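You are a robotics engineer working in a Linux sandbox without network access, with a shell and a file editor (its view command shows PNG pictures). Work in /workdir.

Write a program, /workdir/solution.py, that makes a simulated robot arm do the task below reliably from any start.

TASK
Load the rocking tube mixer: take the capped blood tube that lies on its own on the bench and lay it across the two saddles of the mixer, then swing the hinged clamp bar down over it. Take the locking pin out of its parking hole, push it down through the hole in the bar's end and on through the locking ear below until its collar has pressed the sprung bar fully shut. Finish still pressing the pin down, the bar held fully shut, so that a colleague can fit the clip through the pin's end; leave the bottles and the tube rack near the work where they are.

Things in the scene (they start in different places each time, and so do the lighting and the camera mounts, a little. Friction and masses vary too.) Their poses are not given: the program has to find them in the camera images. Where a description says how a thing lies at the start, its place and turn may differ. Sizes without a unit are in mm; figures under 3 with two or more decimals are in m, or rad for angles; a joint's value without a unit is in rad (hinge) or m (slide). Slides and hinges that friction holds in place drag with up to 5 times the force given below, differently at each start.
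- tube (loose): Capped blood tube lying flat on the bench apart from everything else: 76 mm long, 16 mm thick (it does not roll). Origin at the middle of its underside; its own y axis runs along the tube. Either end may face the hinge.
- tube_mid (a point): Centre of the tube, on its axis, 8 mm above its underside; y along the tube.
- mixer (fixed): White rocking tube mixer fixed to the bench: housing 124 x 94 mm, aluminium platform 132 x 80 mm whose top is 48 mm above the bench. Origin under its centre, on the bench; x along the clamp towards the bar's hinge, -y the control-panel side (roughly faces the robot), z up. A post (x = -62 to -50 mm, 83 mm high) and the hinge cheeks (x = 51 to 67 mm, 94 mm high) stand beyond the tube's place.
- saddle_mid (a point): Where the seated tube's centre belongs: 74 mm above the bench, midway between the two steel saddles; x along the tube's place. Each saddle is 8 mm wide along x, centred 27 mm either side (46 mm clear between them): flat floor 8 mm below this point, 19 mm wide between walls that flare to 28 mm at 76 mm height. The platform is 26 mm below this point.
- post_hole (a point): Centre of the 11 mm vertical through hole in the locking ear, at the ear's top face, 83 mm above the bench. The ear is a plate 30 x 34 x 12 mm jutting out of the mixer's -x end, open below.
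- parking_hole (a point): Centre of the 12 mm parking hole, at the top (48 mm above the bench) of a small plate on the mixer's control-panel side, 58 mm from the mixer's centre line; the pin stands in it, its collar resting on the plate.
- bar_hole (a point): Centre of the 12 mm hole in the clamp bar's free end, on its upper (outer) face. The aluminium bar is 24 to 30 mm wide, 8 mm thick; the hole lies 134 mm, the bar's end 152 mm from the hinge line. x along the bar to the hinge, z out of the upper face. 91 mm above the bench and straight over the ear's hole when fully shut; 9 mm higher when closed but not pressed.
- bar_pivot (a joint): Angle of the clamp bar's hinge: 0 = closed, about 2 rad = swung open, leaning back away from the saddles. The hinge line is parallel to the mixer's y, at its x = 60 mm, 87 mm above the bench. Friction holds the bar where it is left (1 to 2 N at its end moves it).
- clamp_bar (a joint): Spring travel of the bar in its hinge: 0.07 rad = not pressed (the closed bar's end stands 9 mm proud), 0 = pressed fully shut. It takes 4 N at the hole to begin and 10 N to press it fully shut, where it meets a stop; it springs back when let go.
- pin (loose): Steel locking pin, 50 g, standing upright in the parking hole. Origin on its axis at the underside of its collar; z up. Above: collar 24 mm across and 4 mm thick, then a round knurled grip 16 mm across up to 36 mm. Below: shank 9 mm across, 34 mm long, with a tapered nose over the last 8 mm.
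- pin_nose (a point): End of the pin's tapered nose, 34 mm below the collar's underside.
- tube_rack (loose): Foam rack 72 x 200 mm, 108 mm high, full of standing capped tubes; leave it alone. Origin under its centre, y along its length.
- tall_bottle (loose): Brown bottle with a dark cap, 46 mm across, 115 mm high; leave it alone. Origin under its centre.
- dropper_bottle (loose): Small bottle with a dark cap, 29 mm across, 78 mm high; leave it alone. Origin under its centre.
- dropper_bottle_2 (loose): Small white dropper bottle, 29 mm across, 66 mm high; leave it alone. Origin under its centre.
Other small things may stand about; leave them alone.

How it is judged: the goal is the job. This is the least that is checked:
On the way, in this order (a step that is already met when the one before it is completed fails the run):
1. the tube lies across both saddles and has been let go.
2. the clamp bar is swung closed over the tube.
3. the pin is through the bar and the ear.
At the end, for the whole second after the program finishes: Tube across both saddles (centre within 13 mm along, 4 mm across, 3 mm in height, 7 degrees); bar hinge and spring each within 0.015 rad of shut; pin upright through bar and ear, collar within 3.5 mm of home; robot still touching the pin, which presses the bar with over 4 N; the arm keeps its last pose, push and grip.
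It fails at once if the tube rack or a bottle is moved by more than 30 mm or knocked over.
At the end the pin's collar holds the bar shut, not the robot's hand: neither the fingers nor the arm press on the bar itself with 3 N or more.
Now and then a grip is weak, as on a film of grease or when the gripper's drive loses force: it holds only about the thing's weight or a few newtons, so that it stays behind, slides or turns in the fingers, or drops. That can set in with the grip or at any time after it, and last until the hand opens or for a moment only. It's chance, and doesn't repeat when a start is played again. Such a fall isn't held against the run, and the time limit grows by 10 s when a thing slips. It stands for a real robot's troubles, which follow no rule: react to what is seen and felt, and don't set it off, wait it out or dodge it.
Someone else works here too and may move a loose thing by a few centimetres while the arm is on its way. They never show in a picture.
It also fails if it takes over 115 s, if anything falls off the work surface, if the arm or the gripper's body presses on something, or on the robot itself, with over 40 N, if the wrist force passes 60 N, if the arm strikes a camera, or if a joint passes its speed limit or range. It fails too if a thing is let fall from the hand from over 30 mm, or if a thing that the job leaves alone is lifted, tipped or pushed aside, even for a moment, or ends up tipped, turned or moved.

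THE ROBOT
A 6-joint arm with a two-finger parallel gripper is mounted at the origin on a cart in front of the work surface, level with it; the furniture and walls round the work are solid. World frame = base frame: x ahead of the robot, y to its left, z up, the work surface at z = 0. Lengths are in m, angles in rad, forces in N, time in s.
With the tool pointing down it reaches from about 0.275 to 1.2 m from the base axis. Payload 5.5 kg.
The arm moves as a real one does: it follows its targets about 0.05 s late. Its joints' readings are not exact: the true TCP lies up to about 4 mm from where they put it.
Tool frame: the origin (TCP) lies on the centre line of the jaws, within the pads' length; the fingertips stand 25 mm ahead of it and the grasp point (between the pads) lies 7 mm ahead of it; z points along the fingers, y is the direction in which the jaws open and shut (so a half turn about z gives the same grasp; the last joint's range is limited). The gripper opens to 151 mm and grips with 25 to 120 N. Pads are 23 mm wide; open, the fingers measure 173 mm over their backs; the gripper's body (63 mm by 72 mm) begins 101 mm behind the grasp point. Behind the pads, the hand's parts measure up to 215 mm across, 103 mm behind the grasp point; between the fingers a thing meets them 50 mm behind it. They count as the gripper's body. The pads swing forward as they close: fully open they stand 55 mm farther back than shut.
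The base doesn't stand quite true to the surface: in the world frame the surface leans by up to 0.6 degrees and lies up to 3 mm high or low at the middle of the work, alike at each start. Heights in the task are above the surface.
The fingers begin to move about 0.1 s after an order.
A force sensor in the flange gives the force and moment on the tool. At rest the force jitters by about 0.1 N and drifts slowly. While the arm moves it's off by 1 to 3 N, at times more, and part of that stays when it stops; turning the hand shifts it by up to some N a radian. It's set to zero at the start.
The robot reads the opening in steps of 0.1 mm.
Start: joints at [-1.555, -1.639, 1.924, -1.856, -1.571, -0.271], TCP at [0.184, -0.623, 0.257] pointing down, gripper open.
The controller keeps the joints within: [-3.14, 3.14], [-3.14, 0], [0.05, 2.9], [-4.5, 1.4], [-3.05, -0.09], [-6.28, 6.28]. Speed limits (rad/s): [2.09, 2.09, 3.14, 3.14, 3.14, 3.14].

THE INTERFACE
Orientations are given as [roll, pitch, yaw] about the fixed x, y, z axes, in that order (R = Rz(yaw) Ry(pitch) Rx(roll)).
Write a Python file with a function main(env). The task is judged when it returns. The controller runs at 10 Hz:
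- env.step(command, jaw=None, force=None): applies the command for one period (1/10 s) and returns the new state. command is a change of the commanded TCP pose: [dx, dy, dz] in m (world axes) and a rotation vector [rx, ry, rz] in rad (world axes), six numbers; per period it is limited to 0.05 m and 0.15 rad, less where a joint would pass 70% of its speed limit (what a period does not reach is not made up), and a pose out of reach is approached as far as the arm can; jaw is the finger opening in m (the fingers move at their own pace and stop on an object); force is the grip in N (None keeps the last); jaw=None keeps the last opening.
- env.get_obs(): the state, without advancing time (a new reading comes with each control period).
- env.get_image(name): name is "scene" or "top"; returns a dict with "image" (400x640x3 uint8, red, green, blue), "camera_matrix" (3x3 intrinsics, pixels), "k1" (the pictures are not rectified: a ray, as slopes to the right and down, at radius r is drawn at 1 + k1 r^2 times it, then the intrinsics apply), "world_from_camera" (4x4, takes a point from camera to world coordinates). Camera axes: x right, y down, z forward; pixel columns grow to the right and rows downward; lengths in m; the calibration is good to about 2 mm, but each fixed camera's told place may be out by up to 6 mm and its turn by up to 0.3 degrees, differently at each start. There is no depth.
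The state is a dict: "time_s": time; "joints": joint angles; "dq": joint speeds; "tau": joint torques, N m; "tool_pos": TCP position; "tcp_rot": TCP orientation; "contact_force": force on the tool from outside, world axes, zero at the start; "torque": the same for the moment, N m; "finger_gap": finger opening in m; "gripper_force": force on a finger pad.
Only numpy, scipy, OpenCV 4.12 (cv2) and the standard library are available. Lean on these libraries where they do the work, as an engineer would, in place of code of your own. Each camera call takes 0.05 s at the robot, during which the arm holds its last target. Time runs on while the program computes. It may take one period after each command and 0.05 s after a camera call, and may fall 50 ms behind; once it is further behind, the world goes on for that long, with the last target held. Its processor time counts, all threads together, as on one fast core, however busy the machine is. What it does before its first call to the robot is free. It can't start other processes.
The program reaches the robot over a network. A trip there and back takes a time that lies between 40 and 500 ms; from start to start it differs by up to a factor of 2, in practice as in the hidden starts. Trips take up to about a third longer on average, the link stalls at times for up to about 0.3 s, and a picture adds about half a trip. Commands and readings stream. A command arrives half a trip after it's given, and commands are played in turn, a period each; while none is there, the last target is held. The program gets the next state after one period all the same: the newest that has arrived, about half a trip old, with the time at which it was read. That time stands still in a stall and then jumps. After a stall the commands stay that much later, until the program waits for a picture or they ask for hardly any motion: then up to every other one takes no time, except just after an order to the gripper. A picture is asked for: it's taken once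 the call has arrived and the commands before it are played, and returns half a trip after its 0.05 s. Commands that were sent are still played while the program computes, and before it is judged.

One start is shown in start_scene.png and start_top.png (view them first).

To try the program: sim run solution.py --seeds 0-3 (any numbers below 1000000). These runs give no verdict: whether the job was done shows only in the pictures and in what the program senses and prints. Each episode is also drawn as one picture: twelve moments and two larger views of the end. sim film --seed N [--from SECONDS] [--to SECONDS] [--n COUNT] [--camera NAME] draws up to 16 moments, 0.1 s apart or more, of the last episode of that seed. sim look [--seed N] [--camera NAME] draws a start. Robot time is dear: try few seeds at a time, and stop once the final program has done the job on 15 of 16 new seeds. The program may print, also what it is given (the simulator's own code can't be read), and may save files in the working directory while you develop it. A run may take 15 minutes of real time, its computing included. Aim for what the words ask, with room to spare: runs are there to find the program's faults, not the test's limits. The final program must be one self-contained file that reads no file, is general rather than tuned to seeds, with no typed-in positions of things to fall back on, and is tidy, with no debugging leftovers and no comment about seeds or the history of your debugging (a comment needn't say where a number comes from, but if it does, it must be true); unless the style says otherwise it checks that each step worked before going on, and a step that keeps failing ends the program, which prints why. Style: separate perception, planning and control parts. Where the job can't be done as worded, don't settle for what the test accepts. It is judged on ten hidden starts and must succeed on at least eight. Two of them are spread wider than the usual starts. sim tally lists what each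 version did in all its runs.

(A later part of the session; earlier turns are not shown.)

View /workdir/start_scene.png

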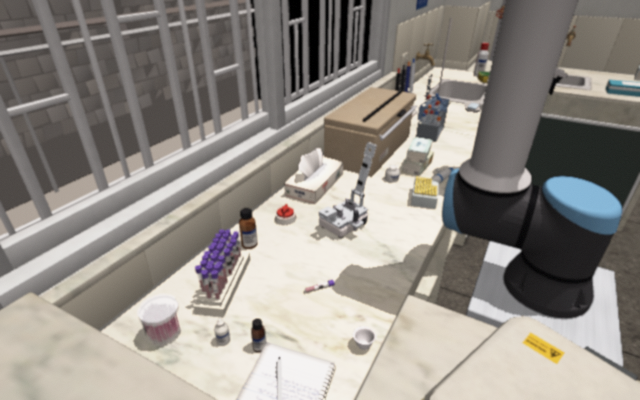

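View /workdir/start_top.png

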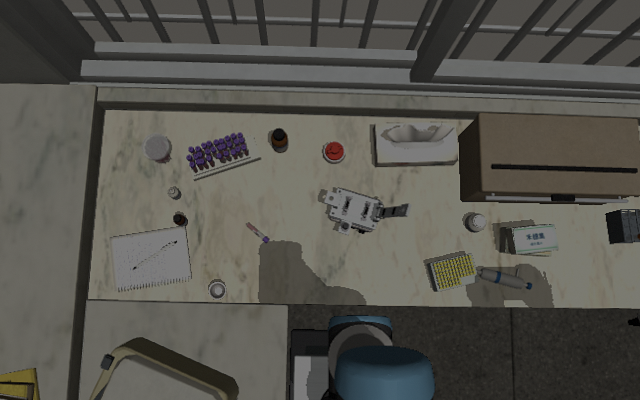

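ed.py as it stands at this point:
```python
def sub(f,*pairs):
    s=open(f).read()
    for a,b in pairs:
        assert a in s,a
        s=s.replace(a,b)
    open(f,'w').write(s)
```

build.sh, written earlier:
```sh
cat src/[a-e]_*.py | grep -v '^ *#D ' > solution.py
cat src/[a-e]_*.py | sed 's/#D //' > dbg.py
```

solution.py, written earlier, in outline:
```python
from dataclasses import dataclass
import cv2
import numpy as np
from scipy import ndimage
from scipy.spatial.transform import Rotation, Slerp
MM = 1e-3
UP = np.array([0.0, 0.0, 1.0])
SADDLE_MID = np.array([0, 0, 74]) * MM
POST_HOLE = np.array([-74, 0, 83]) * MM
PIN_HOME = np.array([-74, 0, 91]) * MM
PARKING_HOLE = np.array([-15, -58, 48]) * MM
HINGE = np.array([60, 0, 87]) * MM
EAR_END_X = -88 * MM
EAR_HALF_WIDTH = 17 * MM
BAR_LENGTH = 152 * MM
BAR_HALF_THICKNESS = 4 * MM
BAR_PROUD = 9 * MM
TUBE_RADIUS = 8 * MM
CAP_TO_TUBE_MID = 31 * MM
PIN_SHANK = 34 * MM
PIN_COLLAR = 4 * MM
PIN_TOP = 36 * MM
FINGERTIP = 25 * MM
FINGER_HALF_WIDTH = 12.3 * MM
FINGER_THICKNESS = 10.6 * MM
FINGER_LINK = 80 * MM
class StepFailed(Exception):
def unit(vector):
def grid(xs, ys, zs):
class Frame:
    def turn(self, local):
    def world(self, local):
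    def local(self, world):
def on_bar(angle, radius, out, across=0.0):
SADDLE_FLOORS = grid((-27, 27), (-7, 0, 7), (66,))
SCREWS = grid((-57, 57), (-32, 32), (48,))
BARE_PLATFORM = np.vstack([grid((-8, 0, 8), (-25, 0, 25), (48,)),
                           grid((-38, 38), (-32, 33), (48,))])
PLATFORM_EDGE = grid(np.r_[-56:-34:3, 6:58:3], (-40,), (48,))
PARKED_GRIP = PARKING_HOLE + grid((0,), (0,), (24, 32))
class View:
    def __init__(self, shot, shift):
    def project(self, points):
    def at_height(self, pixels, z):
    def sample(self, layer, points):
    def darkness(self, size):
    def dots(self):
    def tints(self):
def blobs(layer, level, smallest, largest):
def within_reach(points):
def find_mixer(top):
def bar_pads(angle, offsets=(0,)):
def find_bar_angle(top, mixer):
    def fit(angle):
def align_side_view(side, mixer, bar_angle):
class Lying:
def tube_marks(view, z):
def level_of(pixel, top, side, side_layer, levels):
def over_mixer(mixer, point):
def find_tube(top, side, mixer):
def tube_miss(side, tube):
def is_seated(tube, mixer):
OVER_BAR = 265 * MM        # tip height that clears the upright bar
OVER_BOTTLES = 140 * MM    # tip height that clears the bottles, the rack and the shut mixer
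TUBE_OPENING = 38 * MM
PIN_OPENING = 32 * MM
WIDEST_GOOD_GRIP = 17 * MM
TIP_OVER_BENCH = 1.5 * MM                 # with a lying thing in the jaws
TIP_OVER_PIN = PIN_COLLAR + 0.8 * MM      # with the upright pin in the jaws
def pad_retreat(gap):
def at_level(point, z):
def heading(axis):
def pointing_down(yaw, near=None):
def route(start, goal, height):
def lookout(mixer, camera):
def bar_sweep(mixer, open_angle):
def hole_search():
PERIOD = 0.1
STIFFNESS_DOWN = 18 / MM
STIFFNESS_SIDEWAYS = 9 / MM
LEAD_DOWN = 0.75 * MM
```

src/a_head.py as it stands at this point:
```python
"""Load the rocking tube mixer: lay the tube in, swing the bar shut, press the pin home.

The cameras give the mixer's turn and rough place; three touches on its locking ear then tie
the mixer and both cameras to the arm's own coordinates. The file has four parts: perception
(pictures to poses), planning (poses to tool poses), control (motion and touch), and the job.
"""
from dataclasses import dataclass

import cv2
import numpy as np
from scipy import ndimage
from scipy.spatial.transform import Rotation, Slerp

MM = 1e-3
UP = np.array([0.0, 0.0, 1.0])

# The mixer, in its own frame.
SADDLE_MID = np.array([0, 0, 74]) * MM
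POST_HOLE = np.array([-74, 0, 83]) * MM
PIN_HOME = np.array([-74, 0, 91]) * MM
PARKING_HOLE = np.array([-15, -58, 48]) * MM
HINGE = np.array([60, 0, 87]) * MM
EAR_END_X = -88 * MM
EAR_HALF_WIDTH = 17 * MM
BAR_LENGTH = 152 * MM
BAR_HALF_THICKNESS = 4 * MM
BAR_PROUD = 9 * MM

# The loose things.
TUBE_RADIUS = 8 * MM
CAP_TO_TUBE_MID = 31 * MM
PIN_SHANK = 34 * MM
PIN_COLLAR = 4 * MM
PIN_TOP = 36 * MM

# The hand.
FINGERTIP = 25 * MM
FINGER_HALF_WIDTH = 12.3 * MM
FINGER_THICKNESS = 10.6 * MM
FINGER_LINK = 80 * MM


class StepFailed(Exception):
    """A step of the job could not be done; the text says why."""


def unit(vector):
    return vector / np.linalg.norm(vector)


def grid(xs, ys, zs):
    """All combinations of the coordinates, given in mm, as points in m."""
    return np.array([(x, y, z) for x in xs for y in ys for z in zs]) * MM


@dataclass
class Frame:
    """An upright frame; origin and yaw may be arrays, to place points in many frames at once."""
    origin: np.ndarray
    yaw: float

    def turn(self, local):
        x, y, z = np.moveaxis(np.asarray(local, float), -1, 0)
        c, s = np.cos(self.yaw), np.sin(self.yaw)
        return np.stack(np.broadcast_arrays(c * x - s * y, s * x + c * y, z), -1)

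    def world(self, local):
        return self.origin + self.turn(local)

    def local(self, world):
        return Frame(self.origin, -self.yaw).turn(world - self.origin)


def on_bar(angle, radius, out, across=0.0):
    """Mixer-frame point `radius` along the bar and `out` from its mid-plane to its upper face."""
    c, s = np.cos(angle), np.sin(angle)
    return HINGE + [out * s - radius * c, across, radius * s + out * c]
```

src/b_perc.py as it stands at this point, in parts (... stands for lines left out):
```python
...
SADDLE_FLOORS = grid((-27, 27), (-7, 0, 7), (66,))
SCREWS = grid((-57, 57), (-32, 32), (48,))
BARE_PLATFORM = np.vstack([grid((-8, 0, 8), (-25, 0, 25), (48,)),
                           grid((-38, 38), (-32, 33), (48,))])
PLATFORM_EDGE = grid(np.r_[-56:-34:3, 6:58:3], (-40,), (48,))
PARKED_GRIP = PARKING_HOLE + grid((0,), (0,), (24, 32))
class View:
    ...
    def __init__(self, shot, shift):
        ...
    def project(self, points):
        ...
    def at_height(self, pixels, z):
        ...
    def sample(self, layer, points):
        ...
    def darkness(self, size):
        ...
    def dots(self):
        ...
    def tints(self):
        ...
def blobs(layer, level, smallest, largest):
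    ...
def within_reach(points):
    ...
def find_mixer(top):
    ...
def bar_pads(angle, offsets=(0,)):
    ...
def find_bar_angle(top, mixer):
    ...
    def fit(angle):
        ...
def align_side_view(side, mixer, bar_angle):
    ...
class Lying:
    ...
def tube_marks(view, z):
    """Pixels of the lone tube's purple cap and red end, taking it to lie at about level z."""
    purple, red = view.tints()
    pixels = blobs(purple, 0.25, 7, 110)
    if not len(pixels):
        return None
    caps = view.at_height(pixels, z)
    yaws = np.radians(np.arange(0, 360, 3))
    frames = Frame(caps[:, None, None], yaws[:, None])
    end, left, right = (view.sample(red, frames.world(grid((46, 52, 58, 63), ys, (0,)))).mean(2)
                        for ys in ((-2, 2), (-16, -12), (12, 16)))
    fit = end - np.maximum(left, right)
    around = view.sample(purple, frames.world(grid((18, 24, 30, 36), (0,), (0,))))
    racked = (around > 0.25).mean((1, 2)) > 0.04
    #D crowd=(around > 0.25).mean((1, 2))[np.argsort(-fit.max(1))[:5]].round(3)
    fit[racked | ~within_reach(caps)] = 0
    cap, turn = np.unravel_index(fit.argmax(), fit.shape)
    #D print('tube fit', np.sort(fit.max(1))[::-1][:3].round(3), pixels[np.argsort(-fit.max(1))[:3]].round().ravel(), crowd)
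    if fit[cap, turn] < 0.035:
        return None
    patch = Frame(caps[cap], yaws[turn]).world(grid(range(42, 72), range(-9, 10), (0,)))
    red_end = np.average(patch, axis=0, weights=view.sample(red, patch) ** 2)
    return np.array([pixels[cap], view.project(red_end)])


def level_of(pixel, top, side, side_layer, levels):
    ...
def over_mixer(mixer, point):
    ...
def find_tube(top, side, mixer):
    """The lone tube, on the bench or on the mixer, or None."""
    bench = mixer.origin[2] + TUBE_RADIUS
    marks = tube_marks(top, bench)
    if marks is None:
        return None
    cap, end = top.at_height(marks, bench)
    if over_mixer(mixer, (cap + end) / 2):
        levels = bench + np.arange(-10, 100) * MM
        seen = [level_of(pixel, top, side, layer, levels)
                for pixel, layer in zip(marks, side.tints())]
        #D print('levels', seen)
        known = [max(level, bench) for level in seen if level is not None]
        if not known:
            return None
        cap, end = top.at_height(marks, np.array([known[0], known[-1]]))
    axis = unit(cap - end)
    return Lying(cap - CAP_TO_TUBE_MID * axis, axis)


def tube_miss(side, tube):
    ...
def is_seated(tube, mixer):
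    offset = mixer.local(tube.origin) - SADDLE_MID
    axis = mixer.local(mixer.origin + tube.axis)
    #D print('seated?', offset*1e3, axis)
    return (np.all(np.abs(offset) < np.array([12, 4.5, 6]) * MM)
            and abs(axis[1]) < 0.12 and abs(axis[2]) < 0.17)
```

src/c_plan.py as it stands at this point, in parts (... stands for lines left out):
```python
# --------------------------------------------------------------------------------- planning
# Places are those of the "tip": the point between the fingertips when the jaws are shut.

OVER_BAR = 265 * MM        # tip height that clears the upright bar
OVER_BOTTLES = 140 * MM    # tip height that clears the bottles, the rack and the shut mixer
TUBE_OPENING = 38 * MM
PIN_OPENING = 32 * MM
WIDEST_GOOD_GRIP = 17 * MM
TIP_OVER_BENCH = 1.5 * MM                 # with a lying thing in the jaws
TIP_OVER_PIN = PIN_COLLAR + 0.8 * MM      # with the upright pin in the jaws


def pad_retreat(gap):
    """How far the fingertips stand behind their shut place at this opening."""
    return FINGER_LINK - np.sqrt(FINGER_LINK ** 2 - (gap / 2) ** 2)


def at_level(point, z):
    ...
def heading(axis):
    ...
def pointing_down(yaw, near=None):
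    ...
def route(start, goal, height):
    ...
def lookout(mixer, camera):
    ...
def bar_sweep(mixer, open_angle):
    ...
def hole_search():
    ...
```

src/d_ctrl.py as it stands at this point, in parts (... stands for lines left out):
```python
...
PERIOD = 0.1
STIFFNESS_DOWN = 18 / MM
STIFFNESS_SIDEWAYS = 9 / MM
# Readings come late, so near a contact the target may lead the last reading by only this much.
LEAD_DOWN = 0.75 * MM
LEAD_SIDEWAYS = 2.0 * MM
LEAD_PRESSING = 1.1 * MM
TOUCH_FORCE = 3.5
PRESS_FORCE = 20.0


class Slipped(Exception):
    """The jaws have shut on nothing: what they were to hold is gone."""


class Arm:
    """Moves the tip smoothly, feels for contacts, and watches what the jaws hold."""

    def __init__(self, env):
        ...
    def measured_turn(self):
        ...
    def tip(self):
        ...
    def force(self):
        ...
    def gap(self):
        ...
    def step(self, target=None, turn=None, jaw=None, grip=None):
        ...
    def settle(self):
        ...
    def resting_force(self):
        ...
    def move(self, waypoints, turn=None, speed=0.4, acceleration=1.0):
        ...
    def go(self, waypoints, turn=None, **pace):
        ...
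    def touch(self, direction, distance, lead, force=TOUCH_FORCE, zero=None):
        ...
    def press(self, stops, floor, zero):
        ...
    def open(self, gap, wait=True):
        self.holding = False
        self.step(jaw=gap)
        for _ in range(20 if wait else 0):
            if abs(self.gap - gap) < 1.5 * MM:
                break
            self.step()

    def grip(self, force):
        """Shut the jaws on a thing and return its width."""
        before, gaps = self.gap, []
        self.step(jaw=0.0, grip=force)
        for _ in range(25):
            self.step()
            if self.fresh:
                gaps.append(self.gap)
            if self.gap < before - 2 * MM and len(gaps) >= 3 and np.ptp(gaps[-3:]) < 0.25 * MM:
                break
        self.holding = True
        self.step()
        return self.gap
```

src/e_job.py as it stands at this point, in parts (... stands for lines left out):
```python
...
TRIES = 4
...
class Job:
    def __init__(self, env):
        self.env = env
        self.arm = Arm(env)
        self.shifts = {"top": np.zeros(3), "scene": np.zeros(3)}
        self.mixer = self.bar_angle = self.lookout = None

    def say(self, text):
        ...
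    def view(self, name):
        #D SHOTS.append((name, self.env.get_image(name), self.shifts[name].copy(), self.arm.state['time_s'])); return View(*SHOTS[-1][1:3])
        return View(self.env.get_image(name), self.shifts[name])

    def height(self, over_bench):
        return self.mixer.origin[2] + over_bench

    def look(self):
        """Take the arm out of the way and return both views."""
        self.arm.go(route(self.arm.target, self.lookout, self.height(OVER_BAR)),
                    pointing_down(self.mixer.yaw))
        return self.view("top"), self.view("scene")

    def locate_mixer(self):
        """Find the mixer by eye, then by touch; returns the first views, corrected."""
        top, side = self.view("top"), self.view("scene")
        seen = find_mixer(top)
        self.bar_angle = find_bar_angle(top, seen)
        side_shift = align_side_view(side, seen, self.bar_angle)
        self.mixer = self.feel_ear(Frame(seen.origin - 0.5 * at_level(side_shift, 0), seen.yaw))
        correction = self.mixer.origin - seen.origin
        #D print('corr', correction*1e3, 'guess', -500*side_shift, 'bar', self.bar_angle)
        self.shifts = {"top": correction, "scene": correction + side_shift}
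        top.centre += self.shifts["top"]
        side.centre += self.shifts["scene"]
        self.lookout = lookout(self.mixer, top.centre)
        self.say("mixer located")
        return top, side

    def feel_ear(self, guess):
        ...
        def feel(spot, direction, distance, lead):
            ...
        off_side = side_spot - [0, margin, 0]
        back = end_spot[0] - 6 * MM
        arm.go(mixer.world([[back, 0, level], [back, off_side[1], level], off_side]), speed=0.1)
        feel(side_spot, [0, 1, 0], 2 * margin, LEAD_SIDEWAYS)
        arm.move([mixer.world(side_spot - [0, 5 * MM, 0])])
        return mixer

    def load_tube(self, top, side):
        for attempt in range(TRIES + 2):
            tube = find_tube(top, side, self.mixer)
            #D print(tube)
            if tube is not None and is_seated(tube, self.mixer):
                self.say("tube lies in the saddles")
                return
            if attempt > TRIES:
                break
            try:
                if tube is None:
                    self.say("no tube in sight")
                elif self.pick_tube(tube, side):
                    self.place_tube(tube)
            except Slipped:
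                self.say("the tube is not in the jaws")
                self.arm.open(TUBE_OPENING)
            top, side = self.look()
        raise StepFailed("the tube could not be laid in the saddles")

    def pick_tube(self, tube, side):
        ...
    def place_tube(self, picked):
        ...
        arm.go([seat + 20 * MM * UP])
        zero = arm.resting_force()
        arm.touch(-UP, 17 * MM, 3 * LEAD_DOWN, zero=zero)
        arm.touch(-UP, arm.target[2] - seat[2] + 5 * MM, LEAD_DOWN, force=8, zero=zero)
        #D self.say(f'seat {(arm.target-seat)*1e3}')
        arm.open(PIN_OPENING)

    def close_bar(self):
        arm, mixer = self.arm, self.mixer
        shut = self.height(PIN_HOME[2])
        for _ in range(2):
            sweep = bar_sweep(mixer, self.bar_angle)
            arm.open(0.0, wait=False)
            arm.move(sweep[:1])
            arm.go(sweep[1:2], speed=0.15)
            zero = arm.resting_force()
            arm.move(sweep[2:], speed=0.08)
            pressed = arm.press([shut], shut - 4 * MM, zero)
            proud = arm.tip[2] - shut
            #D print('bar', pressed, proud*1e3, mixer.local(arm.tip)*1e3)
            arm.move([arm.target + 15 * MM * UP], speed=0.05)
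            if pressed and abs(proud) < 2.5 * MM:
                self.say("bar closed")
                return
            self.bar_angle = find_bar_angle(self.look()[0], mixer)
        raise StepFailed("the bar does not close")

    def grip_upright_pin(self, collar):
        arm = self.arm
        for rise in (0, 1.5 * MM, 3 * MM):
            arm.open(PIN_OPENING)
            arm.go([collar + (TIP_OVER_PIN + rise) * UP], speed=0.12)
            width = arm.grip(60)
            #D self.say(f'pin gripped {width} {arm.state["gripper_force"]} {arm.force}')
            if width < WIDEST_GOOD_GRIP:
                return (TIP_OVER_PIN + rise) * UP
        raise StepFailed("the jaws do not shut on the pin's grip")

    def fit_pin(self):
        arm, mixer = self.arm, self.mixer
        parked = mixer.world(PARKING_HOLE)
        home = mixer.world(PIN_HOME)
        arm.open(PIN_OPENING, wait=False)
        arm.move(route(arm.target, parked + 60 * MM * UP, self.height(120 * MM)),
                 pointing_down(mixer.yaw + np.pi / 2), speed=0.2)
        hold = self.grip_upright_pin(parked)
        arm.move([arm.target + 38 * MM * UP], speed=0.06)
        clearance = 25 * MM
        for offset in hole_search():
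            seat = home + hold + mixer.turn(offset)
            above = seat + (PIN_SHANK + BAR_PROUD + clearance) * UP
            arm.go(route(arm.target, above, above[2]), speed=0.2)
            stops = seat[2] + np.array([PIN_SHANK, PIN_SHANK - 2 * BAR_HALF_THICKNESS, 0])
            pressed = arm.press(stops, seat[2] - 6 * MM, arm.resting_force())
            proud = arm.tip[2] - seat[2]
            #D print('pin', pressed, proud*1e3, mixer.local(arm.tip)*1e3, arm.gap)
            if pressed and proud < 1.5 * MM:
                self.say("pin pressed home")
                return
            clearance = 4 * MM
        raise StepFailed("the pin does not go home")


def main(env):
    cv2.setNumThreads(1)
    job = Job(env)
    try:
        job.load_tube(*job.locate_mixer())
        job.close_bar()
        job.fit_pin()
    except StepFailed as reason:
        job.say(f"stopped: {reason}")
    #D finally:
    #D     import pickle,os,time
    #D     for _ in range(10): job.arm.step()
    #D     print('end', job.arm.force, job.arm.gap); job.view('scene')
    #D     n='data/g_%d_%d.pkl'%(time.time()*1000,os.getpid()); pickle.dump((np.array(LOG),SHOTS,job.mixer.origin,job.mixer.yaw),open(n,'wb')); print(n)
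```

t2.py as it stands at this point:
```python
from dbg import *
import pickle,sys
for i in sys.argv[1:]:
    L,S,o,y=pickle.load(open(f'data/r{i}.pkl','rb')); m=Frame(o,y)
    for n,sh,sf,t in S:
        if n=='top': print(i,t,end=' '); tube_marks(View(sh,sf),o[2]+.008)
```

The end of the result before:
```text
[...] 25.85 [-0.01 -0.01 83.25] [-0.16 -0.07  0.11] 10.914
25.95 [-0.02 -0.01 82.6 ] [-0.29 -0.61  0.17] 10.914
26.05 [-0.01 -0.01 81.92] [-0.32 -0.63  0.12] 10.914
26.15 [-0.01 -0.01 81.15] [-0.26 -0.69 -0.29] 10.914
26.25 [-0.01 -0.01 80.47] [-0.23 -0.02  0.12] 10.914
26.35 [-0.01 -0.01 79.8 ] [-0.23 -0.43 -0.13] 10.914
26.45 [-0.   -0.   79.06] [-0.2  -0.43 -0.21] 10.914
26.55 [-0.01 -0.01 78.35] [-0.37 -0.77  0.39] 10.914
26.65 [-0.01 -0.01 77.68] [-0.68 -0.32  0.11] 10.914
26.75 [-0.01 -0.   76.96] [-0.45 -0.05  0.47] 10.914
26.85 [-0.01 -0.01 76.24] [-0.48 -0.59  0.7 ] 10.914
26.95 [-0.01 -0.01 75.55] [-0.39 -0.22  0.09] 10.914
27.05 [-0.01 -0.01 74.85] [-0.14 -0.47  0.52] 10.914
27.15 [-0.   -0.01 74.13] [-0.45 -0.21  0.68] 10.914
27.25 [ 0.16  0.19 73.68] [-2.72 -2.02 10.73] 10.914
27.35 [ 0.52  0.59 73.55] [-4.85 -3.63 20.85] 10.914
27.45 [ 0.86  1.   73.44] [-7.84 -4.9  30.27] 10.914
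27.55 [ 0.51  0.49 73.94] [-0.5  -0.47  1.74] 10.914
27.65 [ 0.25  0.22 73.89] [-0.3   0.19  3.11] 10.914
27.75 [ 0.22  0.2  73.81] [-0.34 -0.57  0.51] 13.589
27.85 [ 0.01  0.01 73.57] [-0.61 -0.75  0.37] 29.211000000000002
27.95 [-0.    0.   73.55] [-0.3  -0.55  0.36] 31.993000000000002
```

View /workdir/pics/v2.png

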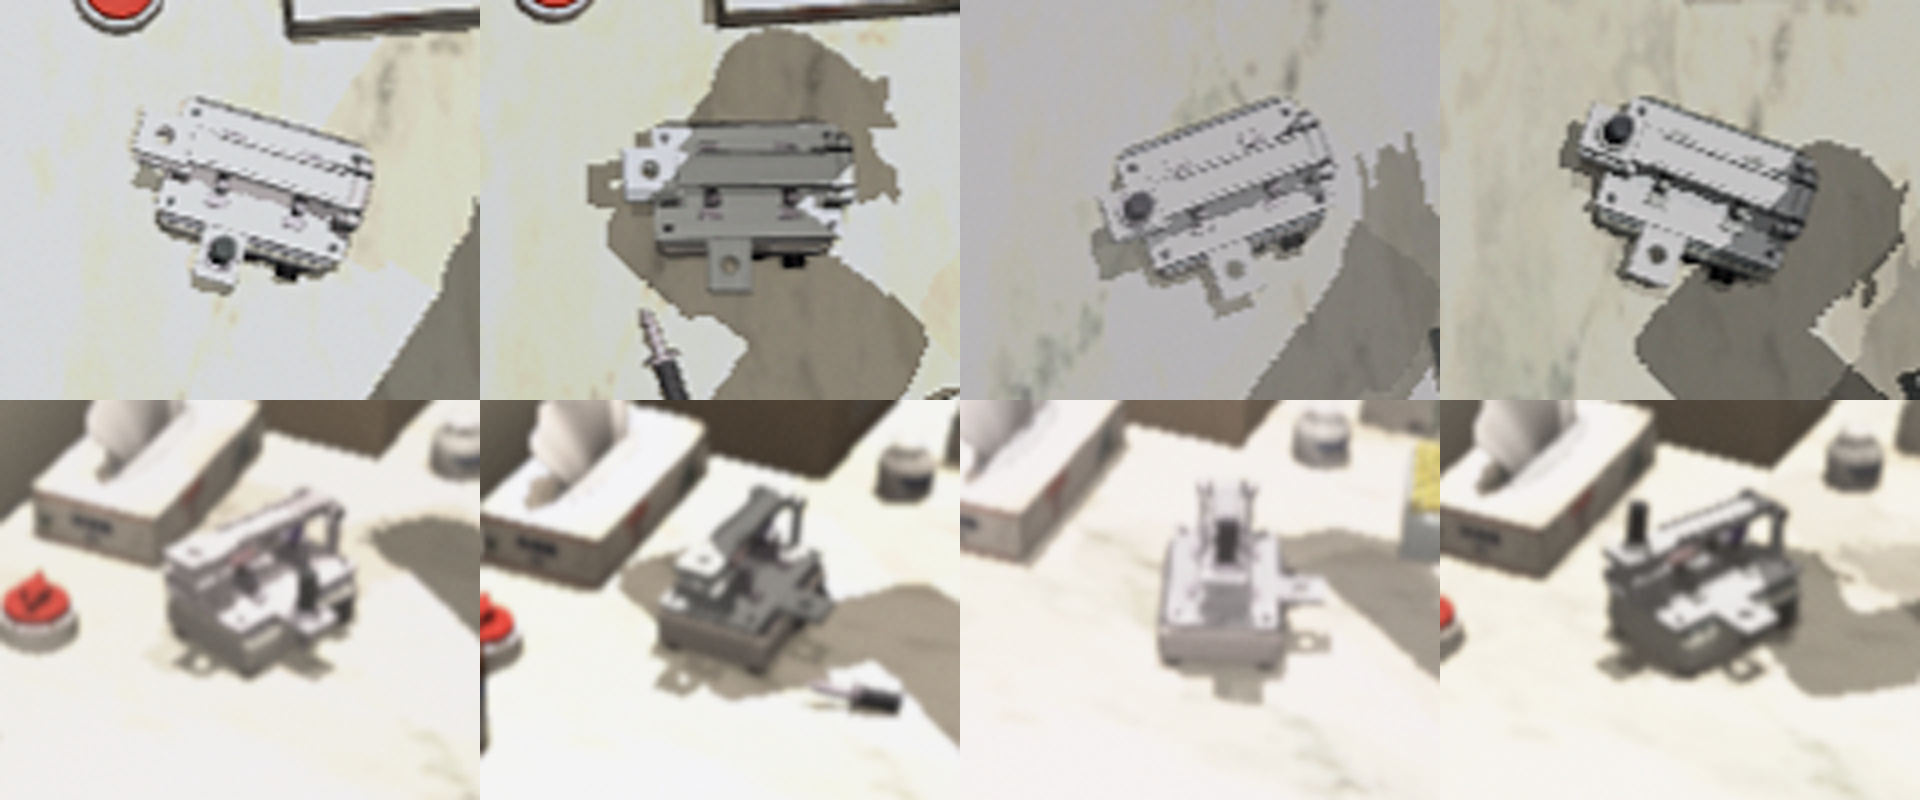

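```bash
cd /workdir; python3 - <<'E'
import pickle,numpy as np
from solution import Frame
np.set_printoptions(precision=2,suppress=True,linewidth=150)
L,S,o,y=pickle.load(open('data/r6.pkl','rb')); m=Frame(o,y)
for r in L[(L[:,0]>18.8)&(L[:,0]<23.2)]: print(r[0].round(2),m.local(r[4:7])*1e3,m.local(o+r[7:10]),r[10:12]*[1e3,1])
E
sim tally
```

```text
18.83 [-263.74  200.18    2.7 ] [4.47 0.35 0.14] [37.98  0.  ]
18.93 [-263.74  200.18    2.71] [ 4.72  0.21 -0.04] [37.98  0.  ]
19.03 [-263.74  200.18    2.71] [4.42 0.25 0.16] [37.98  0.  ]
19.13 [-263.74  200.19    2.52] [4.47 0.43 0.21] [37.98  0.  ]
19.23 [-263.74  200.18    2.24] [4.34 0.57 0.1 ] [37.98  0.  ]
19.33 [-263.74  200.18    2.  ] [4.36 0.83 0.24] [37.98  0.  ]
19.43 [-263.74  200.18    1.8 ] [4.58 0.96 0.55] [37.98  0.  ]
19.53 [-263.74  200.18    1.55] [4.49 0.56 0.35] [37.98  0.  ]
19.63 [-263.74  200.18    1.3 ] [4.37 0.76 0.49] [37.98  0.  ]
19.73 [-263.74  200.18    1.09] [4.74 0.75 0.59] [37.98  0.  ]
19.83 [-263.75  200.18    0.85] [4.67 0.67 0.58] [37.98  0.  ]
19.93 [-263.74  200.18    0.6 ] [4.57 0.58 0.61] [37.98  0.  ]
20.03 [-263.74  200.18    0.38] [4.44 0.85 1.04] [37.98  0.  ]
20.13 [-263.72  200.21    0.2 ] [ 3.96 -0.93  4.28] [37.98  1.88]
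20.23 [-263.67  200.25    0.11] [ 3.68 -4.45 10.71] [37.98  4.97]
20.33 [-263.64  200.29    0.06] [ 3.41 -7.2  15.65] [37.98  7.52]
20.43 [-263.73  200.21    0.28] [3.9  0.04 1.4 ] [37.98  0.39]
20.53 [-263.75  200.13    1.65] [ 4.32 -0.15  0.61] [37.98  0.  ]
20.63 [-263.74  200.18    3.57] [ 4.49 -0.02  0.53] [37.98  0.  ]
20.73 [-263.72  200.28    4.11] [4.23 0.55 0.1 ] [37.98  0.  ]
20.83 [-263.74  200.19    4.01] [ 4.37  0.6  -0.01] [37.98  0.  ]
20.93 [-263.74  200.18    4.  ] [ 4.45  0.54 -0.09] [37.98  0.  ]
21.03 [-263.74  200.18    3.99] [ 4.5   0.42 -0.45] [35.42  0.  ]
21.13 [-263.74  200.19    3.99] [ 4.48  0.53 -0.18] [19.69  0.  ]
21.23 [-263.64  200.64    4.43] [ 4.38 -0.47  6.62] [11.98 41.03]
21.33 [-263.64  200.63    4.43] [ 4.2  -0.78  6.21] [11.98 40.9 ]
21.43 [-263.64  200.64    4.43] [ 4.17 -0.81  6.09] [11.98 40.9 ]
21.53 [-263.63  200.64    4.43] [ 4.32 -0.76  6.22] [11.98 40.9 ]
21.63 [-263.64  200.64    4.43] [ 4.33 -0.7   5.98] [11.98 40.9 ]
21.73 [-263.64  200.6     4.49] [4.31 1.72 2.91] [11.98 40.52]
21.83 [-263.79  199.88    9.59] [ 3.81  2.11 -0.71] [11.98 40.1 ]
21.93 [-263.81  199.81   22.84] [ 2.41  1.7  -0.36] [11.98 40.09]
22.03 [-263.79  199.87   43.73] [ 3.9   0.4  -0.92] [14.34 10.03]
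22.13 [-263.7   199.94   72.05] [ 4.31  0.28 -0.37] [14.98  0.99]
22.23 [-261.79  198.98   99.98] [1.95 0.49 0.52] [10.91 45.09]
22.33 [-255.38  194.31  120.97] [ 1.01 -1.5   0.08] [10.91 45.09]
22.43 [-243.76  185.49  134.11] [1.75 1.31 0.55] [10.91 45.09]
22.53 [-226.98  172.73  139.67] [1.43 1.1  1.75] [10.91 45.09]
22.63 [-206.92  157.39  140.35] [ 0.84  1.73 -0.32] [10.91 45.09]
22.73 [-186.28  141.52  140.08] [1.35 1.8  0.26] [10.91 45.09]
22.83 [-165.66  125.85  140.04] [ 1.8   2.7  -1.03] [10.91 45.09]
22.93 [-145.05  110.21  140.04] [ 0.42  1.35 -0.37] [10.91 45.09]
23.03 [-124.45   94.58  140.04] [1.93 0.62 0.9 ] [10.91 45.09]
23.13 [-103.85   78.94  140.04] [ 1.42 -1.1  -0.75] [10.91 45.1 ]
version 1, grab.py: 2 runs, on seeds 0-1; peak wrist force 0 N, highest fall 0 mm, largest shift of a thing to be left alone 0 mm
version 2, grab.py: 10 runs, on seeds 2-11; peak wrist force 0 N, highest fall 0 mm, largest shift of a thing to be left alone 0 mm
version 3, e1.py: 1 runs, on seeds 0; peak wrist force 44 N, highest fall 0 mm, largest shift of a thing to be left alone 0 mm
version 4, e2.py: 1 runs, on seeds 0; peak wrist force 47 N, highest fall 0 mm, largest shift of a thing to be left alone 0 mm
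version 5, dbg.py: 1 runs, on seeds 0; peak wrist force 36 N, highest fall 0 mm, largest shift of a thing to be left alone 0 mm
version 6, dbg.py: 3 runs, on seeds 1-3; peak wrist force 44 N, highest fall 0 mm, largest shift of a thing to be left alone 0 mm
version 7, inj_5.py: 1 runs, on seeds 5; peak wrist force 33 N, highest fall 46 mm, largest shift of a thing to be left alone 0 mm
version 8, inj_7.py: 1 runs, on seeds 7; peak wrist force 30 N, highest fall 15 mm, largest shift of a thing to be left alone 0 mm
version 9, inj_4.py: 1 runs, on seeds 4; peak wrist force 30 N, highest fall 89 mm, largest shift of a thing to be left alone 0 mm
version 10, inj_6.py: 1 runs, on seeds 6; peak wrist force 28 N, highest fall 19 mm, largest shift of a thing to be left alone 0 mm
The program as it stands hasn't run.
```

```bash
cd /workdir; python3 - <<'E'
from ed import sub
sub('src/a_head.py',("PIN_TOP = 36 * MM\n","PIN_GRIP_MID = 20 * MM\nLYING_GRIP_HEIGHT = 10 * MM    # a fallen pin rests on its collar and the end of its grip\nLYING_PIN_SLOPE = np.arctan(4 / 32)\n"),
("BAR_PROUD = 9 * MM\n",'''BAR_PROUD = 9 * MM
# Rough blocks (x from, x to, y from, y to, top): housing, control side, saddles, ear, hinge.
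MIXER_BLOCKS = np.array([(-66, 66, -47, 47, 48), (-30, 42, -76, -40, 48), (-31, -23, -25, 25, 76),
                         (23, 31, -25, 25, 76), (-92, -50, -17, 17, 101),
                         (51, 67, -25, 25, 94)]) * MM
PARKED_PIN_BLOCK = np.array([-27, -3, -70, -46, 84]) * MM
CLOSED_BAR_BLOCK = np.array([-92, 60, -15, 15, 101]) * MM
'''))
sub('src/b_perc.py',("""        cap, end = top.at_height(marks, np.array([known[0], known[-1]]))
""","""        tilted = abs(known[0] - known[-1]) > 14 * MM  # the red end's level is only rough
        cap, end = top.at_height(marks, np.array(known) if tilted else known[0])
"""),
("np.array([12, 4.5, 6])","np.array([10, 4, 8])"),("abs(axis[1]) < 0.12 and abs(axis[2]) < 0.17","np.hypot(*axis[1:]) < 0.1"),
(".mean((1, 2)) > 0.04",".mean((1, 2)) > 0.015"))
open('src/b_perc.py','a').write('''def pin_stands_at(collar, top, side):
    """Whether both cameras see the pin's dark grip standing above this place."""
    from_above = top.sample(top.darkness(13), collar + grid((-4, 0, 4), (-4, 0, 4), (32,)))
    from_side = side.sample(side.darkness(13), collar + grid((0,), (0,), (18, 24, 30)))
    #D print('stands?', np.percentile(from_above, 20), from_side.mean())
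    return np.percentile(from_above, 20) > 0.3 and from_side.mean() > 0.25


def find_lying_pin(views, earlier, mixer):
    """The fallen pin: a dark grip that the earlier views lack, with a shank at one end."""
    top, side = views
    logs, earlier_logs = np.log(top.grey + 5), np.log(earlier[0].grey + 5)
    new_from_side = np.maximum(1 - side.grey / (earlier[1].grey + 1), 0) * side.darkness(13)
    new = (top.grey < 0.65 * earlier[0].grey) & (top.darkness(13) > 0.3)
    new = cv2.morphologyEx(new.astype(np.uint8), cv2.MORPH_OPEN, np.ones((3, 3), np.uint8))
    edges = np.clip(ndimage.gaussian_gradient_magnitude(logs, 0.6)
                    - ndimage.gaussian_gradient_magnitude(earlier_logs, 0.6), 0, 0.08)
    grip = grid(range(-13, 14, 3), (-5, 0, 5), (0,))
    rim = np.vstack([grid(range(-12, 13, 6), (-11, 11), (0,)), grid((-19, 19), (-5, 0, 5), (0,))])
    shank, beside = (grid(range(-48, -23, 4), ys, (4,)) for ys in ((-4, 0, 4), (-15, 15)))
    trials = grid(range(-6, 7), range(-6, 7), np.radians(np.arange(0, 360, 4)) / MM)
    bench = mixer.origin[2] + LYING_GRIP_HEIGHT
    best, pin = 0.6, None
    for pixel in blobs(new, 0.5, 30, 200):
        level = bench
        if over_mixer(mixer, top.at_height(pixel, bench)[0]):
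            level = level_of(pixel, top, side, new_from_side, bench + np.arange(-15, 105) * MM)
            level = level if level is not None and level > bench + 12 * MM else bench
        middle = top.at_height(pixel, level)
        if not within_reach(middle)[0] or np.linalg.norm(middle - mixer.origin) > 0.35:
            continue
        frames = Frame((middle + trials * [1, 1, 0])[:, None], trials[:, 2:])
        outside, inside, on_shank, off_shank = (
            top.sample(layer, frames.world(points)).mean(1)
            for layer, points in ((logs, rim), (logs, grip), (edges, shank), (edges, beside)))
        fit = (outside - inside + 6 * (on_shank - 0.5 * off_shank)
               + side.sample(new_from_side, middle)[0])
        #D print('pin?', mixer.local(middle)*1e3, fit.max(), side.sample(new_from_side, middle), trials[fit.argmax()], fit[np.cos(trials[:,2]-trials[fit.argmax(),2])<0].max())
        if fit.max() > best:
            best, (x, y, yaw) = fit.max(), trials[fit.argmax()]
            axis = lying_pin_axis(yaw)
            pin = Lying(middle[0] + [x, y, 0] - PIN_GRIP_MID * axis, axis)
    return pin


def lying_pin_axis(yaw):
    return Frame(0, yaw).turn([np.cos(LYING_PIN_SLOPE), 0, -np.sin(LYING_PIN_SLOPE)])


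def bench_room(top, mixer):
    """A function that tells how far points on the bench are from anything that is not bench."""
    logs = np.log(top.grey + 5)
    around = range(-150, 151, 10)
    bench_tone = np.median(top.sample(logs, mixer.world(grid(around, around, (0,)))))
    bare = ((np.abs(logs - bench_tone) < 0.3)
            & (ndimage.gaussian_gradient_magnitude(logs, 0.8) < 0.04))
    pixels = cv2.distanceTransform(bare.astype(np.uint8), cv2.DIST_L2, 5)
    return lambda points: top.sample(pixels, points) * top.centre[2] / top.matrix[0, 0]


''')
sub('src/c_plan.py',("TIP_OVER_PIN = PIN_COLLAR + 0.8 * MM      # with the upright pin in the jaws\n",
"TIP_OVER_PIN = PIN_COLLAR - 0.3 * MM      # with the upright pin in the jaws\nPIN_PICK_LEAN = np.radians(48)            # about half the turn that stands a fallen pin up\n"),
("WIDEST_GOOD_GRIP = 17 * MM","WIDEST_GOOD_GRIP = 17 * MM  # wider means a thing held askew, or the pin held by its collar"))
open('src/c_plan.py','a').write('''def highest_under_fingers(blocks, mixer, place, yaw, opening):
    """The level of the highest block under the open fingers, or that of the bench."""
    reach = (opening / 2 + FINGER_THICKNESS) / MM + 4
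    outline = Frame(place, yaw).world(grid(range(-16, 17, 4), np.linspace(-reach, reach, 15), (0,)))
    x, y, _ = mixer.local(outline).T[:, :, None]
    x_from, x_to, y_from, y_to, tops = blocks.T
    return mixer.origin[2] + (tops * ((x_from < x) & (x < x_to) & (y_from < y) & (y < y_to))).max()


def regrip_place(room, mixer):
    """A frame on bare bench with room for the pin, and for the hand to lean towards its x.

    The hand leans sideways as seen from the base, which the wrist does most easily.
    """
    around = range(-240, 241, 10)
    places = mixer.origin + grid(around, around, (0,))
    places = places[(places[:, 0] > 0.36) & (places[:, 0] < mixer.origin[0] + 0.05)]
    along = np.arange(-50, 151, 10)
    needed = np.interp(along, [-50, 0, 150], [20, 40, 45]) * MM
    options = []
    for yaw in (-np.pi / 2, np.pi / 2):
        spare = (room(Frame(places[:, None], yaw).world(grid(along, (0,), (0,)))) - needed).min(1)
        merit = np.minimum(spare, 20 * MM) - 0.03 * np.linalg.norm(places - mixer.origin, axis=1)
        options.append((merit.max(), Frame(places[merit.argmax()], yaw)))
    merit, place = max(options, key=lambda option: option[0])
    #D print('regrip', options)
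    if merit < -25 * MM:
        raise StepFailed("there is no room on the bench to stand the fallen pin up")
    return place


def leaning_grip(place, upright_turn):
    """The tool's turn that leans it back over the grip of a pin lying along the place's x."""
    return Rotation.from_rotvec(place.turn([0, PIN_PICK_LEAN, 0])) * upright_turn


def standing_turn(place, mixer):
    """The turn that stands that pin upright and leaves the hand leaning along the bar."""
    to_bar = (mixer.yaw - place.yaw + np.pi / 2) % np.pi - np.pi / 2
    raising = place.turn([0, -np.pi / 2 - LYING_PIN_SLOPE, 0])
    return Rotation.from_rotvec(to_bar * UP) * Rotation.from_rotvec(raising)


''')
s=open('src/d_ctrl.py').read(); a=s.index('    def grip(self')
s=s[:a]+'''    def grip(self, force):
        """Shut the jaws on a thing; True if they hold it squarely and firmly."""
        before, gaps = self.gap, []
        self.step(jaw=0.0, grip=force)
        for _ in range(25):
            self.step()
            if self.fresh:
                gaps.append(self.gap)
            if self.gap < before - 2 * MM and len(gaps) >= 3 and np.ptp(gaps[-3:]) < 0.25 * MM:
                break
        self.holding = True
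        self.step()
        #D print('  grip', self.state['time_s'], self.gap, self.state['gripper_force'])
        return self.gap < WIDEST_GOOD_GRIP and self.state["gripper_force"] > force / 2


'''
s=s.replace("PRESS_FORCE = 20.0\n","PRESS_FORCE = 20.0\nTUBE_GRIP_FORCE = 40.0\nPIN_GRIP_FORCE = 60.0\n")
open('src/d_ctrl.py','w').write(s)

s=open('src/e_job.py').read()
s=s.replace("self.mixer = self.bar_angle = self.lookout = None","self.mixer = self.bar_angle = self.lookout = self.first_views = None")
s=s.replace('"""Find the mixer by eye, then by touch; returns the first views, corrected."""','"""Find the mixer by eye, then by touch, and correct the cameras by the difference."""')
s=s.replace('        self.say("mixer located")\n        return top, side\n','        self.first_views = top, side\n        self.say("mixer located")\n')
s=s.replace("job.load_tube(*job.locate_mixer())","job.locate_mixer()\n        job.load_tube()")
a=s.index('    def load_tube'); b=s.index('    def close_bar'); c=s.index('    def grip_upright_pin'); d=s.index('def main')
s=s[:a]+'''    def hover(self, middle, axis):
        """Bring the open jaws over a lying thing, low but leaving it in the side camera's sight."""
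        arm = self.arm
        arm.move([at_level(arm.target, max(arm.target[2], self.height(OVER_BOTTLES)))])
        arm.open(WIDE_OPENING, wait=False)
        above = middle + 60 * MM * UP
        if over_mixer(self.mixer, middle):
            above[2] = max(above[2], self.height(110 * MM))
        arm.go(route(arm.target, above, arm.target[2]),
               pointing_down(heading(axis), near=self.mixer.yaw))

    def grip_lying(self, underside, axis, force, extra_block):
        """From the hover, feel down for what the thing lies on and grip it just above that."""
        arm = self.arm
        blocks = np.vstack([MIXER_BLOCKS, extra_block])
        for opening in (WIDE_OPENING, TIGHT_OPENING):
            obstacle = highest_under_fingers(blocks, self.mixer, underside, heading(axis), opening)
            if obstacle < underside[2] + 5 * MM:
                break
        arm.open(opening)
        retreat = pad_retreat(opening)
        near = underside[2] + 5 * MM - retreat
        arm.go([at_level(underside, max(near, obstacle + 3 * MM - retreat))], speed=0.15)
        zero = arm.resting_force()
        if arm.touch(-UP, arm.target[2] - near, 2 * LEAD_DOWN, zero=zero) is None:
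            if arm.touch(-UP, 10 * MM, LEAD_DOWN, zero=zero) is None:
                arm.move([underside - retreat * UP])
        #D print('  bench', (arm.target-underside+retreat*UP)*1e3)
        arm.go([arm.target + (retreat + TIP_OVER_BENCH) * UP])
        if arm.grip(force):
            return True
        self.say("the grip is weak or askew")
        arm.open(opening)
        return False

    def set_down(self, rest, doubt):
        """Lower what is held until it lands, at most `doubt` above the tip place `rest`; let go."""
        arm = self.arm
        arm.go([rest + doubt * UP], speed=0.2)
        zero = arm.resting_force()
        arm.touch(-UP, doubt - 3 * MM, 2.5 * LEAD_DOWN, zero=zero)
        arm.touch(-UP, arm.target[2] - rest[2] + 10 * MM, LEAD_DOWN, force=7, zero=zero)
        #D self.say(f'landed {(arm.target-rest)*1e3}')
        arm.open(PIN_OPENING)

    def load_tube(self):
        (top, side), last_seen = self.first_views, None
        for tries_left in range(TRIES, -1, -1):
            tube = find_tube(top, side, self.mixer)
            if tube is not None and is_seated(tube, self.mixer):
                self.say("tube lies in the saddles")
                return
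            if not tries_left:
                raise StepFailed("the tube could not be laid in the saddles")
            try:
                if tube is None:
                    self.say("no tube in sight")
                elif self.pick_tube(tube, side, last_seen):
                    self.place_tube(tube)
            except Slipped:
                self.say("the tube has slipped from the jaws")
                self.arm.open(TIGHT_OPENING)
            (top, side), last_seen = self.look(further=tube is None), tube

    def pick_tube(self, tube, side, last_seen):
        """Grip the tube's middle; False if it has moved meanwhile or is gripped badly."""
        self.hover(tube.origin, tube.axis)
        if last_seen is None or np.linalg.norm(tube.origin - last_seen.origin) > 3 * MM:
            before, now = tube_miss(side, tube), tube_miss(self.view("scene"), tube)
            #D print('  hover', before, now)
            visible = before < 4
            if not visible.any() or np.any(visible & (now > before + [1.2, 3])):
                self.say("the tube is not seen where it lay")
                return False
        return self.grip_lying(tube.origin - TUBE_RADIUS * UP, tube.axis, TUBE_GRIP_FORCE,
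                               PARKED_PIN_BLOCK)

    def place_tube(self, picked):
        """Lay the held tube in the saddles, or back where it lay if it has turned in the jaws."""
        arm, mixer = self.arm, self.mixer
        source, source_turn = arm.target, arm.turn
        tip_to_mid = (TUBE_RADIUS - TIP_OVER_BENCH) * UP
        seat = mixer.world(SADDLE_MID) - tip_to_mid
        standoff, carry = 45 * MM, self.height(OVER_BOTTLES)
        arm.go(route(source, seat + standoff * UP, carry), pointing_down(mixer.yaw), speed=0.3)
        held = Lying(arm.target + tip_to_mid, (arm.turn * source_turn.inv()).apply(picked.axis))
        miss = tube_miss(self.view("scene"), held)
        #D print('  in hand', miss)
        if miss.min() < 4.5:
            self.set_down(seat, 18 * MM)
        else:
            self.say("the tube has shifted in the jaws")
            arm.go(route(arm.target, source + standoff * UP, carry), source_turn, speed=0.3)
            self.set_down(source, standoff)

'''+s[b:c]+'''    def fit_pin(self):
        """Bring the pin through bar and ear from wherever it is, and end pressing it home."""
        arm, mixer = self.arm, self.mixer
        parked, home = mixer.world(PARKING_HOLE), mixer.world(PIN_HOME)
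        in_bar = home + BAR_PROUD * UP
        pin = parked
        for _ in range(TRIES):
            try:
                pin = self.find_pin([parked, in_bar]) if pin is None else pin
                if isinstance(pin, Lying):
                    pin = in_bar if self.stand_pin_in_bar(pin) else None
                    continue
                hold, zero = self.grip_upright_pin(pin)
                seat = (home + hold)[2]
                if pin is parked:
                    pressed = self.thread_pin(hold, arm.turn, -6 * MM)
                else:
                    pressed = arm.press([seat], seat - 6 * MM, zero)
                #D print('  pin', pressed, (arm.tip[2]-seat)*1e3, mixer.local(arm.tip)*1e3, arm.gap)
                if pressed and abs(arm.tip[2] - seat) < 2.5 * MM:
                    self.say("pin pressed home")
                    return
                self.say("the pin does not stop at its home depth; gripping it afresh")
                arm.go([arm.target + BAR_PROUD * UP], speed=0.03)
            except Slipped:
                self.say("the pin has slipped from the jaws")
            arm.open(PIN_OPENING)
            pin = None
        raise StepFailed("the pin does not go home")

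    def find_pin(self, holes):
        """The one of `holes` in which the pin stands, or its pose where it lies."""
        for further in (False, True):
            views = self.look(further)
            for collar in holes:
                if pin_stands_at(collar, *views):
                    return collar
            pin = find_lying_pin(views, self.first_views, self.mixer)
            if pin is not None:
                return pin
        raise StepFailed("the dropped pin is nowhere to be seen")

    def grip_upright_pin(self, collar):
        """Grip just above the collar; returns the tip's offset from it and the force at rest."""
        arm = self.arm
        arm.open(PIN_OPENING, wait=False)
        arm.go(route(arm.target, collar + 48 * MM * UP, self.height(115 * MM)),
               pointing_down(self.mixer.yaw + np.pi / 2), speed=0.25)
        for rise in np.array([0, 1, 2, 3]) * MM:
            hold = (TIP_OVER_PIN + rise) * UP
            arm.open(PIN_OPENING)
            arm.go([collar + hold], speed=0.12)
            zero = arm.resting_force()
            if arm.grip(PIN_GRIP_FORCE):
                return hold, zero
        raise StepFailed("the jaws get no firm hold of the pin's grip")

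    def thread_pin(self, hold, turn, depth):
        """Carry the pin to the bar's hole and lower it until pressed, or to `depth` above home."""
        arm, mixer = self.arm, self.mixer
        clearance = 15 * MM
        for offset in hole_search():
            seat = mixer.world(PIN_HOME + offset) + hold
            above = seat + (PIN_SHANK + BAR_PROUD + clearance) * UP
            arm.go(route(arm.target, above, above[2]), turn, speed=0.2)
            stops = seat[2] + np.array([PIN_SHANK, PIN_SHANK - 2 * BAR_HALF_THICKNESS, 0])
            pressed = arm.press(stops, seat[2] + depth, arm.resting_force())
            #D self.say(f'thread {pressed} {mixer.local(arm.tip-hold)*1e3}')
            if arm.tip[2] < seat[2] + 22 * MM:
                return pressed
            self.say("the pin's nose missed the hole")
            clearance = 6 * MM
        raise StepFailed("the pin does not find the hole in the bar")

    def stand_pin_in_bar(self, pin):
        """Lay the fallen pin on bare bench, grip it aslant, turn it upright, put it in the bar."""
        arm, mixer = self.arm, self.mixer
        place = regrip_place(bench_room(self.first_views[0], mixer), mixer)
        middle = pin.origin + (PIN_GRIP_MID + 2 * MM) * pin.axis
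        self.hover(middle, pin.axis)
        if not self.grip_lying(middle - LYING_GRIP_HEIGHT * UP, pin.axis, PIN_GRIP_FORCE,
                               CLOSED_BAR_BLOCK):
            return False
        rest = place.origin + TIP_OVER_BENCH * UP
        arm.move(route(arm.target, rest + 30 * MM * UP, self.height(OVER_BOTTLES)),
                 Rotation.from_rotvec((place.yaw - heading(pin.axis)) * UP) * arm.turn, speed=0.3)
        self.set_down(rest, 7 * MM)

        axis = lying_pin_axis(place.yaw)
        origin = place.origin + LYING_GRIP_HEIGHT * UP - (PIN_GRIP_MID + 2 * MM) * axis
        turn = leaning_grip(place, arm.turn)
        corner_drop = FINGER_HALF_WIDTH * np.sin(PIN_PICK_LEAN)
        arm.move([place.world([-5 * MM, 0, corner_drop + 5 * MM])])
        arm.go([arm.target], turn)
        if arm.touch(-UP, 14 * MM, LEAD_DOWN) is None:
            raise StepFailed("the bench is not felt beside the fallen pin")
        #D print('  lean touch', place.local(arm.target)*1e3, corner_drop)
        arm.go([arm.target + (TIP_OVER_BENCH + pad_retreat(PIN_OPENING)) * UP])
        if not arm.grip(PIN_GRIP_FORCE):
            arm.open(PIN_OPENING)
            return False

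        standing = standing_turn(place, mixer)
        hold = standing.apply(arm.target - origin)
        arm.move([at_level(arm.target, self.height(175 * MM))], speed=0.3)
        self.thread_pin(hold, standing * turn, BAR_PROUD + 3 * MM)
        arm.open(WIDE_OPENING)
        arm.move([arm.target + 50 * MM * UP], speed=0.15)
        self.say("pin stood up in the bar")
        return True


'''+s[d:]
s=s.replace('''    def look(self):
        """Take the arm out of the way and return both views."""
        self.arm.go(route(self.arm.target, self.lookout, self.height(OVER_BAR)),''','''    def look(self, further=False):
        """Take the arm out of the way and return both views."""
        place = self.lookout - [0, further * 200 * MM, 0]
        self.arm.go(route(self.arm.target, place, self.height(OVER_BAR)),''').replace("TRIES = 4","TRIES = 5")
open('src/e_job.py','w').write(s)
sub('src/c_plan.py',("TUBE_OPENING = 38 * MM","WIDE_OPENING = 38 * MM\nTIGHT_OPENING = 22 * MM"))
E
sh build.sh; cat > t3.py <<'E'
from dbg import *
import pickle,sys,time
for i in sys.argv[1:]:
    L,S,o,y=pickle.load(open(f'data/r{i}.pkl','rb')); m=Frame(o,y); print('--',i)
    g=lambda n,k:View([x for x in S if x[0]==n][k][1],[x for x in S if x[0]==n][-1][2])
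    now=g('top',-1),g('scene',-1); first=g('top',0),g('scene',0)
    pin_stands_at(m.world(PARKING_HOLE),*first)
    for c in (PARKING_HOLE,PIN_HOME+BAR_PROUD*UP): print(pin_stands_at(m.world(c),*now))
    t=time.process_time(); print(find_lying_pin(now,first,m),time.process_time()-t); regrip_place(bench_room(first[0],m),m)
E
python3 t3.py 0 4 5 6 7 | sed 's/np.float..//g'; python3 t2.py 4 5 6 7
```

```text
-- 0
stands? 0.5574459 0.6277483
stands? 0.5558221 0.6360925
True
stands? 0.01996556 0.38492286
False
pin? [[210.507  98.931  10.   ]] 1.5661387 [0.] [ 0.006 -0.004  5.376] 1.5247627
pin? [[195.875  -6.08   10.   ]] 0.67178845 [0.032] [-0.006 -0.006  1.257] 0.663401
Lying(origin=array([ 0.61 , -0.245,  0.017]), axis=array([ 0.611, -0.782, -0.124])) 0.2676082780000001
regrip [((0.0023719603826562992), Frame(origin=array([ 0.478, -0.117,  0.005]), yaw=-1.5707963267948966)), ((0.006671095283982834), Frame(origin=array([0.588, 0.143, 0.005]), yaw=1.5707963267948966))]
-- 4
stands? 0.5004912 0.6610136
stands? 0.4810434 0.6719329
True
stands? 0.009838599 0.32680988
False
pin? [[201.414 140.869  10.   ]] 0.8849344 [0.] [0.001 0.    1.885] 0.8404815
Lying(origin=array([ 0.646, -0.287,  0.017]), axis=array([-0.307,  0.944, -0.124])) 0.15278747699999995
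regrip [((-0.0034386737026235264), Frame(origin=array([ 0.457, -0.053,  0.004]), yaw=-1.5707963267948966)), ((0.013276552280241487), Frame(origin=array([0.477, 0.107, 0.004]), yaw=1.5707963267948966))]
-- 5
stands? 0.5169932 0.8238532
stands? 0.027909296 0.3268374
False
stands? 0.0019981456 0.007224172
False
pin? [[ -56.259 -134.275   10.   ]] 1.825393 [0.59] [-0.002 -0.001  3.491] 1.5637249
Lying(origin=array([ 0.436, -0.009,  0.016]), axis=array([-0.932, -0.339, -0.124])) 0.1368450739999998
regrip [((-0.0035637435830422884), Frame(origin=array([0.454, 0.159, 0.004]), yaw=-1.5707963267948966)), ((0.012141642747050832), Frame(origin=array([0.464, 0.059, 0.004]), yaw=1.5707963267948966))]
-- 6
stands? 0.42288533 0.6567212
stands? 0.032979865 0.2604896
False
stands? 0.43705294 0.6591696
True
pin? [[239.079  60.369  10.   ]] 0.87921315 [0.] [-0.006  0.005  2.374] 0.82498044
pin? [[-176.404 -239.273   10.   ]] 0.5046897 [0.] [-0.003  0.002  4.538] 0.4899487
Lying(origin=array([ 0.649, -0.265,  0.016]), axis=array([-0.714,  0.689, -0.124])) 0.24332978900000013
regrip [((-0.009175112341973438), Frame(origin=array([ 0.368, -0.005,  0.003]), yaw=-1.5707963267948966)), ((0.011720551904377706), Frame(origin=array([0.488, 0.125, 0.003]), yaw=1.5707963267948966))]
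-- 7
stands? 0.5675459 0.69910187
stands? 0.04300467 0.042998
False
stands? 0.42091396 0.7177949
True
pin? [[-69.981   0.663 109.046]] 1.4235874 [0.583] [0.001 0.001 0.489] 1.394068
pin? [[ -3.599 -10.281  68.098]] 0.880734 [0.214] [0.    0.    4.328] 0.7456886
Lying(origin=array([ 0.545, -0.007,  0.116]), axis=array([ 0.876,  0.466, -0.124])) 0.2379089430000001
regrip [((-0.01062792352591028), Frame(origin=array([ 0.366, -0.014,  0.004]), yaw=-1.5707963267948966)), ((0.012773541204494199), Frame(origin=array([0.456, 0.096, 0.004]), yaw=1.5707963267948966))]
4 0.0 tube fit [0.19 0.   0.  ] [242. 233. 237. 149. 206. 156.] [0.    0.104 0.121 0.108 0.144]
4 31.65 tube fit [0.165 0.    0.   ] [263. 219. 237. 149. 206. 156.] [0.    0.1   0.123 0.106 0.14 ]
4 51.2917 tube fit [0.146 0.    0.   ] [384. 207. 237. 149. 206. 156.] [0.    0.102 0.123 0.106 0.142]
4 68.7583 tube fit [0. 0. 0.] [237. 149. 244. 151. 206. 156.] [0.102 0.123 0.108 0.14  0.073]
4 68.7583 tube fit [0. 0. 0.] [237. 149. 244. 151. 206. 156.] [0.1   0.123 0.106 0.142 0.071]
5 0.0 tube fit [0.176 0.    0.   ] [261. 238. 259. 142. 227. 145.] [0.    0.131 0.123 0.154 0.046]
5 35.075 tube fit [0.117 0.    0.   ] [402. 202. 259. 142. 245. 139.] [0.    0.133 0.123 0.152 0.048]
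5 55.0333 tube fit [0. 0. 0.] [259. 142. 251. 138. 245. 139.] [0.129 0.146 0.123 0.044 0.088]
5 55.0333 tube fit [0. 0. 0.] [259. 142. 251. 138. 227. 145.] [0.133 0.123 0.15  0.044 0.1  ]
6 0.0 tube fit [0.176 0.    0.   ] [263. 179. 239. 135. 196. 143.] [0.    0.135 0.05  0.092 0.085]
6 29.55 tube fit [0.168 0.    0.   ] [371. 223. 239. 135. 196. 143.] [0.    0.131 0.088 0.054 0.05 ]
6 50.6833 tube fit [0.172 0.    0.   ] [373. 223. 239. 135. 196. 143.] [0.    0.129 0.088 0.035 0.092]
6 68.1917 tube fit [0. 0. 0.] [239. 135. 246. 138. 196. 143.] [0.125 0.05  0.015 0.092 0.033]
6 68.1917 tube fit [0. 0. 0.] [239. 135. 246. 138. 196. 143.] [0.129 0.012 0.05  0.092 0.09 ]
7 0.0 tube fit [0.158 0.    0.   ] [252. 212. 246. 130. 231. 129.] [0.    0.162 0.027 0.233 0.167]
7 37.8583 tube fit [0.161 0.    0.   ] [390. 206. 244. 130. 220. 134.] [0.    0.023 0.138 0.225 0.023]
7 58.1167 tube fit [0. 0. 0.] [244. 130. 231. 129. 220. 134.] [0.038 0.138 0.229 0.167 0.015]
7 58.1167 tube fit [0. 0. 0.] [246. 130. 237. 127. 231. 129.] [0.16  0.033 0.225 0.169 0.019]
```

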